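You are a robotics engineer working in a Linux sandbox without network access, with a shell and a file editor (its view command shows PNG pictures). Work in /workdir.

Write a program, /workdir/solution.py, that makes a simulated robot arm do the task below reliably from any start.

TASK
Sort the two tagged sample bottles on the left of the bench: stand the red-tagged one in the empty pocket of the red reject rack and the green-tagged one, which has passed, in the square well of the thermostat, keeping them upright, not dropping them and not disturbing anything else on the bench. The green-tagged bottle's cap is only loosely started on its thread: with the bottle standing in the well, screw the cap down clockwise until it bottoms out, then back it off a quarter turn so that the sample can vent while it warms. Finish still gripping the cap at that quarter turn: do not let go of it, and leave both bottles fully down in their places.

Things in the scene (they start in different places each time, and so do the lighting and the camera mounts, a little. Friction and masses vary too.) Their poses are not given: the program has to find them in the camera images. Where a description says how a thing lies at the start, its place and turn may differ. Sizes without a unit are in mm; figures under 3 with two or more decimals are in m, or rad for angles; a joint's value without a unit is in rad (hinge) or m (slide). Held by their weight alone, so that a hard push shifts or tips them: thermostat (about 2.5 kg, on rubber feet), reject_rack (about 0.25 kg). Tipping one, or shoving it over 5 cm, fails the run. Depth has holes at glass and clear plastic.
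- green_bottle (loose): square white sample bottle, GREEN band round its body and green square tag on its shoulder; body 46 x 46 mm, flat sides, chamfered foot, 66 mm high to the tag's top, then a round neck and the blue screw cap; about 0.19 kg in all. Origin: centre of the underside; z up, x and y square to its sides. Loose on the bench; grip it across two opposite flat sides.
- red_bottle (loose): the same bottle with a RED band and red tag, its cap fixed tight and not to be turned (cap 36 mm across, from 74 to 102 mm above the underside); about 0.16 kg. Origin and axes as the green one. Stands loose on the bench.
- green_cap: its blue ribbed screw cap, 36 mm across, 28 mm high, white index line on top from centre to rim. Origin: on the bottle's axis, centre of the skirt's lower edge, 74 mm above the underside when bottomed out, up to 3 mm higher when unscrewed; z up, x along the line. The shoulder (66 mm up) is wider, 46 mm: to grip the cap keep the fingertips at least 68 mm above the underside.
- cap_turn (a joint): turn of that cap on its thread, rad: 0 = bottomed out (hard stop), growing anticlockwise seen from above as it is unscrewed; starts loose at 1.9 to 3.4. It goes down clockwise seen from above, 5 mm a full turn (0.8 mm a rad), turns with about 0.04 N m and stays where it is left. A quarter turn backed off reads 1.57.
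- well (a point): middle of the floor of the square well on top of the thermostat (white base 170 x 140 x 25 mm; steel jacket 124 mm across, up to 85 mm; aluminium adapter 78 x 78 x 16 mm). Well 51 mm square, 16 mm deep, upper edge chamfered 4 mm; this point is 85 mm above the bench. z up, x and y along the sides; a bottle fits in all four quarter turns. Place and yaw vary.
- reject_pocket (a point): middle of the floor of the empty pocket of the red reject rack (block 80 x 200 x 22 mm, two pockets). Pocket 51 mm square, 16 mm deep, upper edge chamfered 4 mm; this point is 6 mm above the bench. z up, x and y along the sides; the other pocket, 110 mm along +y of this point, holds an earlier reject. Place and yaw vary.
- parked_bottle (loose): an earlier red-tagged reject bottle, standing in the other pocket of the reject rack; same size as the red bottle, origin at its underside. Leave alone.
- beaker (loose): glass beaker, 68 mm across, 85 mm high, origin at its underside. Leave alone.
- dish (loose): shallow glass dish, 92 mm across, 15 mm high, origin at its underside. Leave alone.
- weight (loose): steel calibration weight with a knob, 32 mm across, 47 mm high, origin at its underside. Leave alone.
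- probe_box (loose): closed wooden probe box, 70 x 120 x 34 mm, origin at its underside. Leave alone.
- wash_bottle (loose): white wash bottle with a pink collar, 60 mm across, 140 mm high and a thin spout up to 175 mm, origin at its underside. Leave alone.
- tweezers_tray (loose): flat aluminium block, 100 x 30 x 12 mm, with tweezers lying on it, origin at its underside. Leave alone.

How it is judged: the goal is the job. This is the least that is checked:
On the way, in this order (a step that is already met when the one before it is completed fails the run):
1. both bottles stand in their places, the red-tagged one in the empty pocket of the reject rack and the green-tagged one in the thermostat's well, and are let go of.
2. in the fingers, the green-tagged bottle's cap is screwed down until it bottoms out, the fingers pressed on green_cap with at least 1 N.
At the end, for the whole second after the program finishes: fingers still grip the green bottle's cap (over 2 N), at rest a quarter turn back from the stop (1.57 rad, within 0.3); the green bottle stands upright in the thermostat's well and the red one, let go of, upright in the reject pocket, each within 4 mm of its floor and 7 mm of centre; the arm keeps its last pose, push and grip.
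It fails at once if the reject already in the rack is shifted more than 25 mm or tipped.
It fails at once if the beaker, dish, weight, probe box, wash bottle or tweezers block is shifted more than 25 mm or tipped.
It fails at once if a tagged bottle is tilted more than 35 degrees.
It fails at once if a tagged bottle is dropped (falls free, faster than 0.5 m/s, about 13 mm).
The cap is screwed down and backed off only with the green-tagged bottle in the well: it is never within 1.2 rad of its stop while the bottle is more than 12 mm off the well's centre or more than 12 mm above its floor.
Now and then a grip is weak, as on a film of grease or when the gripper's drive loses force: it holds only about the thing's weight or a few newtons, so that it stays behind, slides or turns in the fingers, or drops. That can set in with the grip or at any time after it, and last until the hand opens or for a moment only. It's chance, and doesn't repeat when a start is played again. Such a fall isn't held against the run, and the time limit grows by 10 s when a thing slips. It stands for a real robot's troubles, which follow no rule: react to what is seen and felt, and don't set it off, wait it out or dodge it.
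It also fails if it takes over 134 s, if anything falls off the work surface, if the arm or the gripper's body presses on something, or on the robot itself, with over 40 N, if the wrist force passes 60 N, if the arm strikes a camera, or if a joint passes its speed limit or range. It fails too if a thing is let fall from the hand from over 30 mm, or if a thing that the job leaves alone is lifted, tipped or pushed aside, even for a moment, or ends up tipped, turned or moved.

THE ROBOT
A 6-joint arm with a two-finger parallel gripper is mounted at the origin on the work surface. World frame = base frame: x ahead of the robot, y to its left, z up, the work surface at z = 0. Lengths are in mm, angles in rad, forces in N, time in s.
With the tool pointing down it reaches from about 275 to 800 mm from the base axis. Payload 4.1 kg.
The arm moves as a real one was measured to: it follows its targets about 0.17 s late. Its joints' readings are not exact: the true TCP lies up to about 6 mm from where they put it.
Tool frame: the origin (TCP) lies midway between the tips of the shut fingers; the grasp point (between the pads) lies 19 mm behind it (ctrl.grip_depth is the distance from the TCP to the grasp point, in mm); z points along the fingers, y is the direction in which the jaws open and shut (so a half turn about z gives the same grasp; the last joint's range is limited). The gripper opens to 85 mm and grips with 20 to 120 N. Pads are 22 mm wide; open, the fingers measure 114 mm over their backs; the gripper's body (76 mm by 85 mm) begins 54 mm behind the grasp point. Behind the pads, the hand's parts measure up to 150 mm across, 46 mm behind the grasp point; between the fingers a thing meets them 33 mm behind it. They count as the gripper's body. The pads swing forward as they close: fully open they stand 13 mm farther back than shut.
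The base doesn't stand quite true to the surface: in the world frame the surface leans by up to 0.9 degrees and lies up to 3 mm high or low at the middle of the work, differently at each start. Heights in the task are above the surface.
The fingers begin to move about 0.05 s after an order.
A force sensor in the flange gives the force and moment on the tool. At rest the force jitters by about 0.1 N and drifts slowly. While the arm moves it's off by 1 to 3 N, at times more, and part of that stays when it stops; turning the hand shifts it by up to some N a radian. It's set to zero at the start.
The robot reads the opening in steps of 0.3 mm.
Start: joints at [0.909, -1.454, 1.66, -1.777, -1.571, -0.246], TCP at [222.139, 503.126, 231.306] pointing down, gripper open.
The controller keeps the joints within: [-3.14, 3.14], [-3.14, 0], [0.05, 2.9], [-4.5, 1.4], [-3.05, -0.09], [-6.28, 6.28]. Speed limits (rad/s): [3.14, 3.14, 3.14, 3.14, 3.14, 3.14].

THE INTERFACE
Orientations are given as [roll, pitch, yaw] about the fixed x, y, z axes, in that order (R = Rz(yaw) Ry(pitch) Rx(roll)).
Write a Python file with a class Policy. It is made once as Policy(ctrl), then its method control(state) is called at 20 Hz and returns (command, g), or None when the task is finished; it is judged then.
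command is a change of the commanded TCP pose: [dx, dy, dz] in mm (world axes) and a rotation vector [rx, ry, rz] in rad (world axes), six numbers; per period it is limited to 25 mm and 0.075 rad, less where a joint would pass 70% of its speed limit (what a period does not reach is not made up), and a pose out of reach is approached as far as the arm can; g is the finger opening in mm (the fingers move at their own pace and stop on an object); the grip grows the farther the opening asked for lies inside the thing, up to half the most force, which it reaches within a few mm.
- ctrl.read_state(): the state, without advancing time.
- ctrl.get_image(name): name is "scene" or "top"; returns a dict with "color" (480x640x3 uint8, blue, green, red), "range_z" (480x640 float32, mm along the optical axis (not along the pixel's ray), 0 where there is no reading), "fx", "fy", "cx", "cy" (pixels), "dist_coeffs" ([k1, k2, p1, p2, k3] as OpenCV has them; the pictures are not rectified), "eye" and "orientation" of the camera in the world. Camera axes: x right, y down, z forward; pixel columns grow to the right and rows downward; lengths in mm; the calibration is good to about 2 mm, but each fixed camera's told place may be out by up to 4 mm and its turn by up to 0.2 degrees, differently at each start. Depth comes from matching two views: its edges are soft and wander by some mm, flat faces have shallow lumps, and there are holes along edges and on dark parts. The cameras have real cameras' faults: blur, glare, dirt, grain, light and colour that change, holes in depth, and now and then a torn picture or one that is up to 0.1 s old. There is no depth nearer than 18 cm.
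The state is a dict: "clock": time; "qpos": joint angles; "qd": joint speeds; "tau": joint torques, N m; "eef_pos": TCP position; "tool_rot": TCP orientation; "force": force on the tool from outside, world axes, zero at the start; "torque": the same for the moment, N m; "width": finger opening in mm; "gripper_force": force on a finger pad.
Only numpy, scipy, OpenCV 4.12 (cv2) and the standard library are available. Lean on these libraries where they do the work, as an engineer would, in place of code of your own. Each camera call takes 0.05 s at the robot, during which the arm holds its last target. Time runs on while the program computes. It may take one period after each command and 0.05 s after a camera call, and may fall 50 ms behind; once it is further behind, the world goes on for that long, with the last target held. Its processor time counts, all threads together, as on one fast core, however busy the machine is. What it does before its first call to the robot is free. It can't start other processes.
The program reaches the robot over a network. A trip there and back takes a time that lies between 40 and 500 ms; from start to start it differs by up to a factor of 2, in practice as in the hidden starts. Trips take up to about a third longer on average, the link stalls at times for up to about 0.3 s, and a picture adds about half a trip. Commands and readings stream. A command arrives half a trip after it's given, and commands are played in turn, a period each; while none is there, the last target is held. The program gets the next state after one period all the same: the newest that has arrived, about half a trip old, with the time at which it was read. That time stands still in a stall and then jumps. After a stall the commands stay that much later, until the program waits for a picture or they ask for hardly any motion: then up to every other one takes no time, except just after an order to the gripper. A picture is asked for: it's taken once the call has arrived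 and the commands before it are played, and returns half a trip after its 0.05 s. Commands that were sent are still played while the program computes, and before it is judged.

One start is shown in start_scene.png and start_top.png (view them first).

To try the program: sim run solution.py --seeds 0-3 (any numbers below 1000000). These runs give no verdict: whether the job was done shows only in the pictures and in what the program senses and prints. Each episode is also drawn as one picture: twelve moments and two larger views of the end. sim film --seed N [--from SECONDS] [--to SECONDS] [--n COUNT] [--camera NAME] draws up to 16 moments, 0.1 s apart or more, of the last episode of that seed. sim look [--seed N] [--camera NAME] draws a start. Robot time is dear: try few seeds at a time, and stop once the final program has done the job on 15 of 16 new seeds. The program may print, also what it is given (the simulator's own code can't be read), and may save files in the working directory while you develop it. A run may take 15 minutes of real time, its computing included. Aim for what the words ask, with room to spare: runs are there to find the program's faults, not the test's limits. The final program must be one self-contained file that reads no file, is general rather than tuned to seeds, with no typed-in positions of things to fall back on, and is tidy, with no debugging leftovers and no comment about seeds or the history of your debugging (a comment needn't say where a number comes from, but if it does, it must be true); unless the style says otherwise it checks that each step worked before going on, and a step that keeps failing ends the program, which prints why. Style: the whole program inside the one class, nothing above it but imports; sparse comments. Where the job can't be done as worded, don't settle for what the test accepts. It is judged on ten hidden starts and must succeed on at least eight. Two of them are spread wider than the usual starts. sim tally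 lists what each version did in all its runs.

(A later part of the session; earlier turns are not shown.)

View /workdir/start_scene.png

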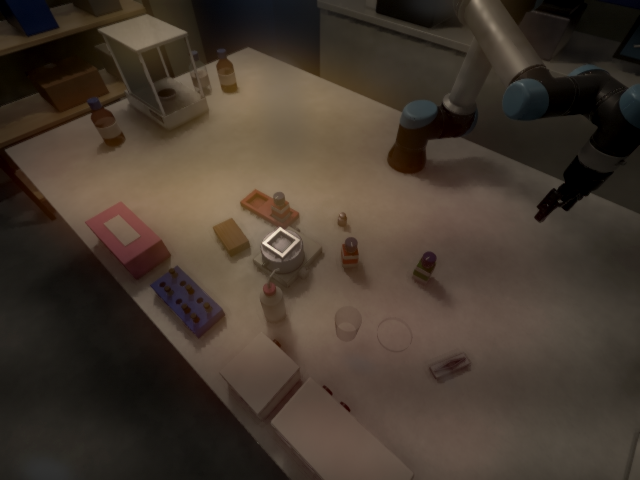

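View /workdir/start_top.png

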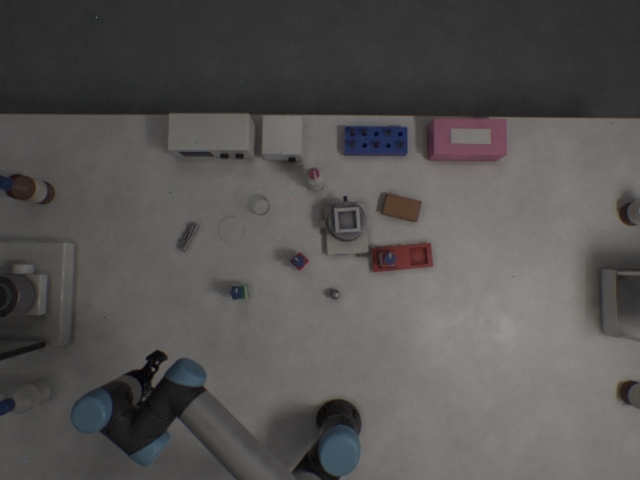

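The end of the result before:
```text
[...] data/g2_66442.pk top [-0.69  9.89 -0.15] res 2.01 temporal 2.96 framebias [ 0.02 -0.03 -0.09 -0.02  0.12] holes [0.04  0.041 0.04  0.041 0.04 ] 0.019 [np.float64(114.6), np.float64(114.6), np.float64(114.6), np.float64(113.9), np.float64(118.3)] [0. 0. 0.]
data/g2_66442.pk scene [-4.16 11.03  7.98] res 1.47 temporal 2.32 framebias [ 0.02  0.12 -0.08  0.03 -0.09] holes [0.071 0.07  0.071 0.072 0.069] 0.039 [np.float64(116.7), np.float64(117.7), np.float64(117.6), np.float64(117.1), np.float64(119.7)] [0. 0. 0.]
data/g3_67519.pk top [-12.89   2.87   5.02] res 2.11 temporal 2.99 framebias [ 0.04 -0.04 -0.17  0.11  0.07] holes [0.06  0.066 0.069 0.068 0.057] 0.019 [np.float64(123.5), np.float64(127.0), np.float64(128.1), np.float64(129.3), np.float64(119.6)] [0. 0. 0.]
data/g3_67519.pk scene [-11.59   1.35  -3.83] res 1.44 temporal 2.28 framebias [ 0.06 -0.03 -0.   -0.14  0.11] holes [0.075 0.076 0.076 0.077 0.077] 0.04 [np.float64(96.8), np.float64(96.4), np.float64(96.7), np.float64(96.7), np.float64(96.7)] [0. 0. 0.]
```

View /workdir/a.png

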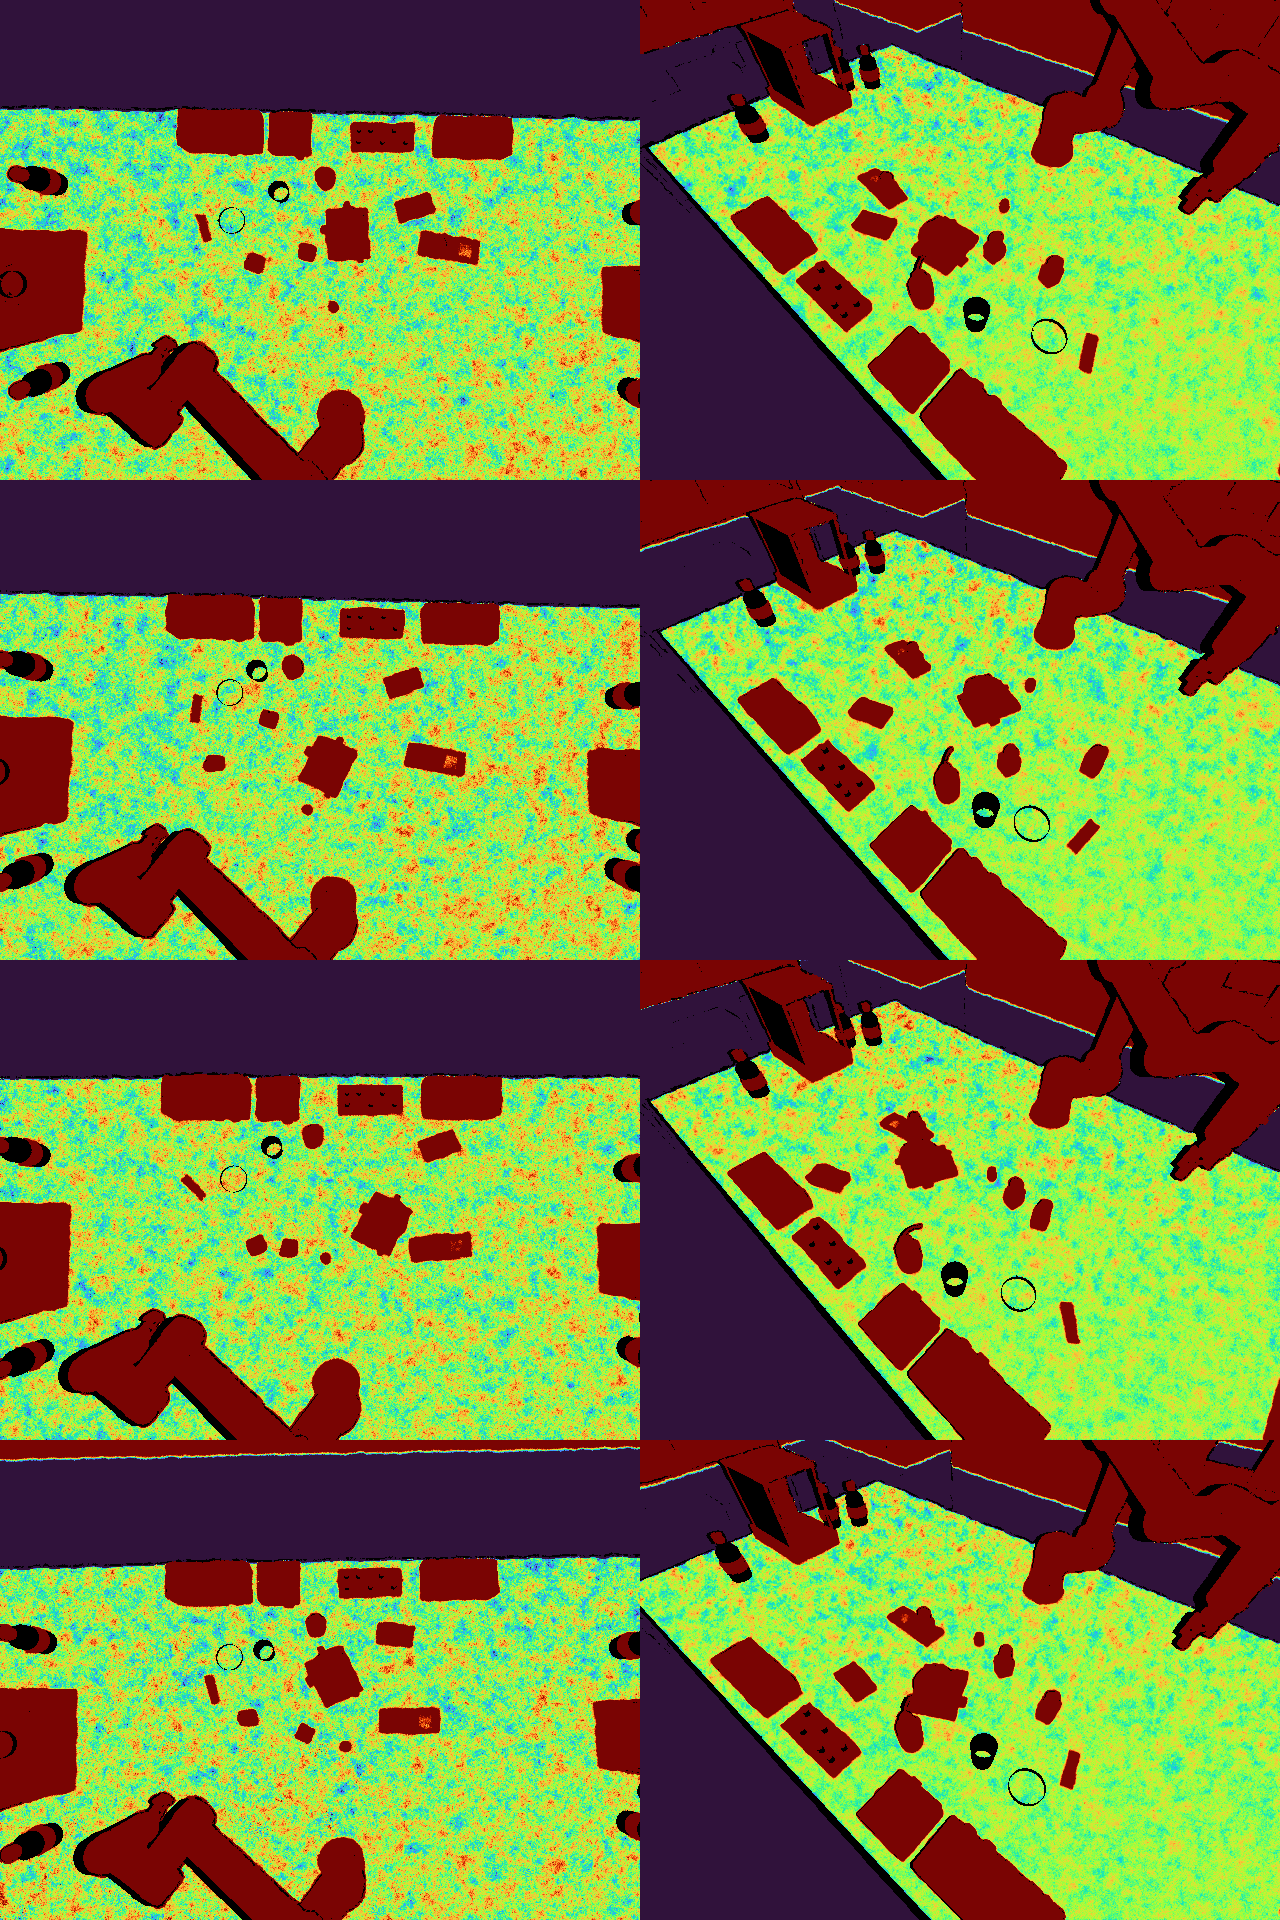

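```bash
cd /workdir; cat > vis.py <<'E'
from types import SimpleNamespace

import cv2
import numpy as np
from scipy import ndimage
from scipy.optimize import least_squares
from scipy.spatial.transform import Rotation


class Policy:
    MIDDLE = np.array([500.0, 0.0, 0.0])
    # Solids: ("box", half x, half y, z0, z1[, x, y]), ("cyl", radius, z0, z1),
    # ("pit", half width, z0, z1, x, y), a square hole in the solid before it.
    BOTTLE = [("box", 23, 23, 0, 17), ("box", 23, 23, 17, 45), ("box", 23, 23, 45, 63),
              ("box", 23, 23, 63, 66), ("cyl", 14, 66, 75), ("cyl", 18, 75, 103)]
    THERMOSTAT = [("cyl", 62, 25, 85), ("box", 39, 39, 85, 101), ("pit", 26.5, 85, 101, 0, 0)]
    RACK = [("box", 40, 100, 0, 22, 0, 55), ("pit", 26.5, 6, 22, 0, 0)]

    def merge(self, shots, cam=None):
        first = shots[0]
        if cam is None:
            K = np.array([[first["fx"], 0, first["cx"]], [0, first["fy"], first["cy"]], [0, 0, 1]])
            cam = SimpleNamespace(K=K, dist=np.array(first["dist_coeffs"], float), eye=np.array(first["eye"], float),
                                  R=Rotation.from_euler("xyz", first["orientation"]).as_matrix(), rays=None)
        cam = SimpleNamespace(**vars(cam))
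        colors = np.array([s["color"] for s in shots], np.float32)
        colors *= (colors[:, ::8, ::8].mean() / colors[:, ::8, ::8].mean((1, 2, 3)))[:, None, None, None]
        cam.color = np.median(colors, axis=0)
        depths = np.array([s["range_z"] for s in shots])
        depths[depths <= 0] = np.inf
        depths.sort(axis=0)
        count = np.isfinite(depths).sum(0)[None]
        depth = (np.take_along_axis(depths, np.maximum(count - 1, 0) // 2, 0) + np.take_along_axis(depths, count // 2, 0))[0] / 2
        cam.depth = np.where(np.isfinite(depth), depth, np.nan)
        if cam.rays is None:
            self.level(cam)
        cam.points = cam.eye + cam.rays * cam.depth[..., None]
        bench = self.in_reach(cam.points[::4, ::4]) & (abs(cam.points[::4, ::4, 2]) < 5)
        cam.color /= np.median(cam.color[::4, ::4][bench], axis=0)
        return cam

    @staticmethod
    def in_reach(p):
        return (p[..., 0] > 150) & (np.hypot(p[..., 0], p[..., 1]) < 830) & (np.hypot(p[..., 0], p[..., 1]) > 230)

    def level(self, cam):
        h, w = cam.depth.shape
        pixels = np.stack(np.meshgrid(np.arange(w), np.arange(h)), -1).astype(np.float32)
        rays = cv2.undistortPoints(pixels.reshape(-1, 1, 2), cam.K, cam.dist).reshape(h, w, 2)
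        rays = np.dstack([rays, np.ones((h, w))]) @ cam.R.T
        p = (cam.eye + rays * cam.depth[..., None])[::3, ::3]
        p = p[self.in_reach(p) & (abs(p[..., 2]) < 25)] - self.MIDDLE
        A = np.c_[p[:, :2], np.ones(len(p))]
        keep = np.ones(len(p), bool)
        for band in (12, 8, 6, 5, 5):
            plane = np.linalg.lstsq(A[keep], p[keep, 2], rcond=None)[0]
            keep = abs(A @ plane - p[:, 2]) < band
        cam.plane = plane
        tilt = Rotation.from_rotvec([plane[1], -plane[0], 0]).as_matrix()
        cam.eye = tilt.T @ (cam.eye - self.MIDDLE - [0, 0, plane[2]]) + self.MIDDLE
        cam.R = tilt.T @ cam.R
        cam.rays = rays @ tilt

    @staticmethod
    def project(cam, points):
        local = (np.reshape(points, (-1, 3)) - cam.eye) @ cam.R
        return cv2.projectPoints(local, np.zeros(3), np.zeros(3), cam.K, cam.dist)[0].reshape(-1, 2)

    @staticmethod
    def frame(pose):
        return Rotation.from_euler("ZY", [pose[3], pose[4] if len(pose) > 4 else 0]).as_matrix()

    def render(self, eye, rays, solids, pose):
        R = self.frame(pose)
        o = ((eye - pose[:3]) @ R).astype(np.float32)
        d = R.T.astype(np.float32) @ rays
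        inv = 1 / np.where(d == 0, 1e-9, d)
        depth = np.full(d.shape[1], np.inf, np.float32)
        label = np.zeros(d.shape[1], int)
        for i, (kind, *s) in enumerate(solids):
            if kind == "cyl":
                r, z0, z1 = s
                a, b = d[0] ** 2 + d[1] ** 2 + 1e-9, o[0] * d[0] + o[1] * d[1]
                disc = a * r * r - (o[0] * d[1] - o[1] * d[0]) ** 2
                root = np.sqrt(np.maximum(disc, 0))
                side, top = (-b - root) / a, (z1 - o[2]) * inv[2]
                near, far = np.maximum(side, top), np.minimum((root - b) / a, (z0 - o[2]) * inv[2])
                face = np.where(top > side, 2, 0)
            else:
                hx, hy, z0, z1, x, y = (s[:1] + s) if kind == "pit" else (s + [0, 0])[:6]
                t0 = (np.float32([x - hx, y - hy, z0]) - o)[:, None] * inv
                t1 = (np.float32([x + hx, y + hy, z1]) - o)[:, None] * inv
                enter, leave = np.minimum(t0, t1), np.maximum(t0, t1)
                near, far = enter.max(0), leave.min(0)
                if kind == "pit":
                    hit = (near < far) & (abs(near - depth) < 0.05)
                    face = np.where(leave[2] == far, 2, np.where(leave[0] == far, 3 * (d[0] > 0), 1 + 3 * (d[1] > 0)))
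                    depth[hit], label[hit] = far[hit], 1 + 5 * i + face[hit]
                    continue
                face = np.where(enter[2] == near, 2, enter[1] == near)
            hit = (near < far) & (near < depth)
            depth[hit], label[hit] = near[hit], 1 + 5 * i + face[hit]
        return depth, label

    def fit(self, cam, solids, pose, free, reach, hide=(), blurs=(1.6, 0.8), lum=0.4, wd=1.0, debug=None):
        pose = np.array(pose, float)
        free = list(free)
        steps = np.array([1.0, 1.0, 1.0, 0.04, 0.03])[free]
        lo, hi = reach
        box = np.array(np.meshgrid(*zip(lo, hi))).reshape(3, -1).T
        uv = self.project(cam, box @ self.frame(pose).T + pose[:3])
        u0, v0 = np.maximum(uv.min(0) - 7, 0).astype(int)
        u1, v1 = np.minimum(uv.max(0) + 8, cam.depth.shape[::-1]).astype(int)
        win = np.s_[v0:v1, u0:u1]
        color, seen = cam.color[win], cam.depth[win]
        h, w = seen.shape
        coarse = np.ascontiguousarray(cam.rays[win].reshape(-1, 3).T, np.float32)
        fine = cv2.resize(cam.rays[win].astype(np.float32), None, fx=3, fy=3, interpolation=cv2.INTER_LINEAR)
        fine = np.ascontiguousarray(fine.reshape(-1, 3).T)
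        cell = (np.arange(3 * h)[:, None] // 3 * w + np.arange(3 * w) // 3).ravel()
        n = 1 + 5 * len(solids)
        mix = np.eye(3) - (1 - lum) / 3

        def smooth(image, sigma):
            return cv2.GaussianBlur(np.float32(image), (0, 0), sigma)

        for blur in blurs:
            depth, label = self.render(cam.eye, coarse, solids, pose)
            depth, body = depth.reshape(h, w), label.reshape(h, w) > 0
            nearest = ndimage.distance_transform_edt(~body, return_distances=False, return_indices=True)
            blocked = seen < depth[tuple(nearest)] - 45
            for other, other_pose in hide:
                blocked |= self.render(cam.eye, coarse, other, other_pose)[0].reshape(h, w) < depth[tuple(nearest)] + 10
            blocked = ndimage.binary_dilation(blocked)
            wide = ndimage.binary_dilation(body, iterations=3 if blur > 1 else 2)
            outside = ~wide & ~blocked
            behind = smooth(color * outside[..., None], 2) / (smooth(outside, 2)[..., None] + 1e-9)
            use = wide & ~blocked
            inner = ndimage.binary_erosion(body, iterations=2) & ~blocked & np.isfinite(seen)
            target = (smooth(color, np.sqrt(blur ** 2 - 0.64)) if blur > 0.8 else color)[use]
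            if use.sum() < 40:
                return pose, 0.0

            def residual(x, show=False):
                p = pose.copy()
                p[free] = x * steps
                t, label = self.render(cam.eye, fine, solids, p)
                share = np.bincount(cell * n + label, minlength=h * w * n).reshape(h, w, n) / 9
                cover = 1 - share[..., 0]
                t = np.bincount(cell, np.where(label > 0, t, 0), h * w).reshape(h, w)
                t = smooth(t, 1.0) / (smooth(cover, 1.0) + 1e-6)
                share = smooth(share, blur)[use].astype(float)
                A, b = share[:, 1:], target - share[:, :1] * behind[use]
                paint = np.linalg.solve(A.T @ A + 0.01 * np.eye(n - 1), A.T @ b)
                if show:
                    im = color.copy(); im[use] = A @ paint + share[:, :1] * behind[use]; im[~use]=0
                    e = np.zeros((h, w)); e[inner] = (t - seen)[inner]
                    debug.append((color, im, e))
                    return 1 - ((A @ paint - b) @ mix).var() / ((target - behind[use]) @ mix).var()
                return np.r_[((A @ paint - b) @ mix).ravel() / 0.03, wd * np.clip((t - seen)[inner], -40, 40) / 4]

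            def jacobian(x):
                return np.array([residual(x + e) - residual(x - e) for e in np.eye(len(x)) * 0.5 * blur]).T / blur

            x0 = pose[free] / steps
            x = least_squares(lambda dx: residual(x0 + dx), np.zeros(len(free)), lambda dx: jacobian(x0 + dx), loss="soft_l1", x_scale=4.0, max_nfev=6, ftol=2e-3).x + x0
            pose[free] = x * steps
        return pose, residual(x, True)

    def survey(self, top, scene):
        cell = 3.0
        x0, y0, nx, ny = 150, -650, 230, 434
        grid = np.stack(np.meshgrid(x0 + cell * np.arange(nx), y0 + cell * np.arange(ny), indexing="ij"), -1)
        maps = []
        for cam in (top, scene):
            ok = self.in_reach(cam.points) & (cam.points[..., 2] < 200)
            maps.append((cam.points[ok], cam.color[ok]))
        return maps

    def find(self, top):
        z = np.nan_to_num(top.points[..., 2])
        b, g, r = np.moveaxis(cv2.GaussianBlur(top.color, (0, 0), 0.7), -1, 0)
        total = b + g + r + 0.15
        zone = self.in_reach(top.points)

        def blobs(mask, least):
            labels, count = ndimage.label(mask)
            sizes = np.bincount(labels.ravel())
            return [labels == i for i in np.argsort(-sizes) if i and sizes[i] >= least]

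        def on_level(mask, height):
            rays = top.rays[mask]
            return (top.eye + rays * ((height - top.eye[2]) / rays[:, 2:]))[:, :2]

        def square_turn(xy, weight):
            q = xy @ [1, 1j]
            return np.angle(-(weight * q ** 4 / (abs(q) ** 3 + 1)).sum()) / 4

        bottles = []
        for cap in blobs(zone & (z > 82) & (z < 125) & ((b - r) / total > 0.08) & (b > g), 25):
            xy = np.median(on_level(cap, 100), axis=0)
            if cap.sum() > 260:
                continue
            near = ndimage.binary_dilation(cap, iterations=7) & (z > 35)
            tint = ((r - g) / total)[near & ((b - r) / total < 0.03)]
            shoulder = near & (z > 52)
            yaw = square_turn(top.points[shoulder][:, :2] - xy, 1)
            bottles.append((np.r_[xy, 0, yaw], "red" if tint.mean() > 0 else "green", tint.mean()))
        racks = []
        for part in blobs(ndimage.binary_closing(zone & (z < 32) & ((r - np.maximum(g, b)) / total > 0.15) & (abs(g - b) < 0.35*(r - g)), iterations=1), 400):
            (x, y), (a, c), turn = cv2.minAreaRect(np.float32(on_level(part, 22)))
            turn = np.radians(turn) + (np.pi / 2 if a > c else 0)
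            racks.append((abs(min(a, c) - 80) + abs(max(a, c) - 200), np.array([x, y]), turn))
        wells = []
        high = cv2.morphologyEx(np.uint8(zone & (z > 68) & (z < 115)), cv2.MORPH_CLOSE, np.ones((3, 3)))
        for part in blobs(cv2.morphologyEx(high, cv2.MORPH_OPEN, cv2.getStructuringElement(cv2.MORPH_ELLIPSE, (21, 21))), 500):
            xy, radius = cv2.minEnclosingCircle(np.float32(on_level(part, 85)))
            xy = on_level(part, 85).mean(0)
            q = top.points[part]; q = q[np.isfinite(q[:, 2])]
            def rim(yaw):
                u = abs((q[:, :2] - xy) @ self.frame([0, 0, 0, yaw])[:2, :2]).max(1)
                return q[(u > 27) & (u < 38), 2].mean() - q[(u < 22) | (u > 42), 2].mean()
            yaw = max(np.linspace(-np.pi / 4, np.pi / 4, 30, endpoint=False), key=rim)
            wells.append((rim(yaw) - abs(radius - 62) / 2, np.r_[xy, 0, yaw]))
        return bottles, racks, wells
E
cat > t1.py <<'E'
import pickle,glob,cv2,numpy as np,time,sys
from vis import Policy
np.set_printoptions(precision=2,suppress=True,linewidth=200)
P=Policy();rows=[]
for f in sorted(glob.glob('data/g*.pk')):
    d=pickle.load(open(f,'rb'));t=time.time()
    top=P.merge(d['top'][:3]);sc=P.merge(d['scene'][:3])
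    b,r,w=P.find(top);print(f,time.time()-t,top.plane*[1e3,1e3,1],sc.plane*[1e3,1e3,1]);print(b,r,w)
    _,c,turn=min(r,key=lambda a:a[0]);pk=min(b,key=lambda a:np.linalg.norm(a[0][:2]-c))[0]
    ay=np.array([-np.sin(turn),np.cos(turn)])
    if ay@(pk[:2]-c)<0: turn+=np.pi;ay=-ay
    pk[2]=6;pk[3]=turn
    dbg=[]
    items=[(x[1],P.BOTTLE,x[0],((-23,-23,0),(23,23,103)),()) for x in b]+[('well',P.THERMOSTAT,max(w,key=lambda a:a[0])[1],((-55,-55,25),(55,55,101)),()),('rack',P.RACK,np.r_[c-55*ay,0,turn],((-40,-45,0),(40,155,22)),[(P.BOTTLE,pk)])]
    for n,s,p,reach,hide in items:
        t=time.time();o=[P.fit(cam,s,p,(0,1,3),reach,hide,debug=dbg) for cam in(top,sc)]
        print(n,p,o[0][0],round(o[0][1],2),round(o[1][1],2),'diff',o[1][0]-o[0][0],round(time.time()-t,2))
    tiles=[]
    for c_,m,e in dbg:
        im=np.vstack([c_*190,m*190,np.dstack([128+e*12]*3)]).clip(0,255).astype(np.uint8);im=cv2.resize(im,None,fx=3,fy=3,interpolation=0)
        T=np.zeros((600,im.shape[1],3),np.uint8);T[:min(600,len(im))]=im[:600];tiles.append(T)
    T=np.hstack(tiles);R=np.zeros((600,1800,3),np.uint8);R[:,:min(1800,T.shape[1])]=T[:,:1800];rows.append(R)
cv2.imwrite('a.png',np.vstack(rows[:2]));cv2.imwrite('b.png',np.vstack(rows[2:4]))
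E
OMP_NUM_THREADS=1 OPENBLAS_NUM_THREADS=1 python3 t1.py
```

View /workdir/a.png

```text
data/g0_64654.pk 0.6540300846099854 [15.6   2.25  4.13] [16.05  3.04 -5.06]
[(array([ 574.56, -304.24,    0.  ,   -0.12]), 'red', np.float32(0.16040805)), (array([539.2 , 123.59,   0.  ,  -0.19]), 'green', np.float32(-0.023010528)), (array([503.4 , 291.62,   0.  ,  -0.29]), 'red', np.float32(0.0899913))] [(1.4853744506835938, array([ 565.62, -355.52]), np.float64(3.0075381790629105))] [(np.float64(13.662561587444884), array([624.75,  -9.45,   0.  ,   0.1 ]))]
red [ 574.56 -304.24    6.      6.15] [ 574.56 -304.24    6.      6.15] 0.91 0.92 diff [-1.46 -3.35  0.   -0.02] 0.15
green [539.2  123.59   0.    -0.19] [537.3  121.78   0.    -0.14] 0.88 0.92 diff [ 0.93  3.61  0.   -0.  ] 0.14
red [503.4  291.62   0.    -0.29] [499.92 292.75   0.    -0.37] 0.85 0.91 diff [1.85 5.4  0.   0.08] 0.21
well [624.75  -9.45   0.     0.1 ] [623.67 -10.34   0.     0.1 ] 0.92 0.96 diff [ 5.37  4.04  0.   -0.  ] 0.21
rack [ 558.27 -410.02    0.      6.15] [ 558.99 -412.03    0.      6.15] 0.96 0.99 diff [2.1  0.76 0.   0.  ] 0.14
data/g1_66345.pk 0.7315499782562256 [ 5.42 10.35 -1.22] [ 3.05 13.99 -5.7 ]
[(array([454.81, 395.99,   0.  ,   0.09]), 'green', np.float32(-0.040733054)), (array([ 486.86, -288.93,    0.  ,   -0.66]), 'red', np.float32(0.14827535)), (array([607.06, 222.46,   0.  ,  -0.32]), 'red', np.float32(0.09484797))] [(4.808937072753906, array([ 479.59, -340.75]), np.float64(2.9632404890710777))] [(np.float64(14.033249950923391), array([471.82,  16.76,   0.  ,  -0.42]))]
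green [454.81 395.99   0.     0.09] [455.06 396.12   0.     0.03] 0.91 0.87 diff [-4.87  5.    0.   -0.02] 0.2
red [ 486.86 -288.93    6.      6.1 ] [ 488.01 -288.28    6.      6.09] 0.93 0.9 diff [-9.22 -0.86  0.   -0.01] 0.19
red [607.06 222.46   0.    -0.32] [607.43 221.61   0.    -0.33] 0.91 0.93 diff [-4.4   3.92  0.   -0.01] 0.17
well [471.82  16.76   0.    -0.42] [472.12  17.17   0.    -0.42] 0.91 0.96 diff [-5.87  5.54  0.    0.01] 0.18
rack [ 469.83 -394.88    0.      6.1 ] [ 469.32 -396.89    0.      6.11] 0.98 0.99 diff [-6.1   3.65  0.   -0.  ] 0.14
data/g2_66442.pk 0.423572301864624 [-0.52  9.7  -0.12] [-3.95 10.87  7.95]
[(array([455.69, 260.53,   0.  ,   0.42]), 'green', np.float32(-0.028502071)), (array([ 439.66, -292.36,    0.  ,    0.22]), 'red', np.float32(0.1423026)), (array([445.86, 151.27,   0.  ,  -0.16]), 'red', np.float32(0.079350896))] [(3.2635040283203125, array([ 446.39, -347.84]), np.float64(0.09412365299823656))] [(np.float64(13.624187290008166), array([ 541.76, -161.25,    0.  ,   -0.52]))]
green [455.69 260.53   0.     0.42] [457.79 258.81   0.     0.45] 0.91 0.87 diff [-3.55 -1.64  0.   -0.05] 0.16
red [ 439.66 -292.36    6.      0.09] [ 440.8  -292.91    6.      0.06] 0.92 0.88 diff [-7.27 -1.69  0.    0.01] 0.17
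red [445.86 151.27   0.    -0.16] [447.25 150.37   0.    -0.15] 0.86 0.87 diff [-3.98  1.41  0.    0.01] 0.17
well [ 541.76 -161.25    0.     -0.52] [ 540.82 -161.07    0.     -0.48] 0.93 0.94 diff [-1.94  0.87  0.   -0.02] 0.2
rack [ 451.56 -402.59    0.      0.09] [ 450.85 -404.63    0.      0.09] 0.97 0.97 diff [-5.21  3.88  0.   -0.  ] 0.15
data/g3_67519.pk 0.22259879112243652 [-13.39   2.89   5.04] [-11.48   1.39  -3.9 ]
[(array([429.24, 117.3 ,   0.  ,  -0.46]), 'green', np.float32(-0.03145314)), (array([ 457.61, -178.88,    0.  ,   -0.03]), 'red', np.float32(0.13319969)), (array([486.03, 306.39,   0.  ,   0.12]), 'red', np.float32(0.08762774))] [(8.017013549804688, array([ 458.82, -232.55]), np.float64(3.099613245326874))] [(np.float64(13.630279927357208), array([633.11,  28.01,   0.  ,   0.42]))]
green [429.24 117.3    0.    -0.46] [428.2  116.1    0.    -0.53] 0.93 0.95 diff [ 3.01 -3.63  0.   -0.13] 0.16
red [ 457.61 -178.88    6.      6.24] [ 459.44 -179.17    6.      6.31] 0.92 0.84 diff [12.47  0.61  0.   -0.09] 0.19
red [486.03 306.39   0.     0.12] [482.41 305.46   0.     0.14] 0.87 0.94 diff [ 4.45 -4.1   0.   -0.08] 0.18
well [633.11  28.01   0.     0.42] [630.94  29.3    0.     0.46] 0.94 0.92 diff [ 8.35 -4.81  0.   -0.01] 0.23
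rack [ 456.51 -287.5     0.      6.24] [ 457.41 -288.52    0.      6.25] 0.98 0.96 diff [ 3.44 -7.66  0.    0.  ] 0.14
```

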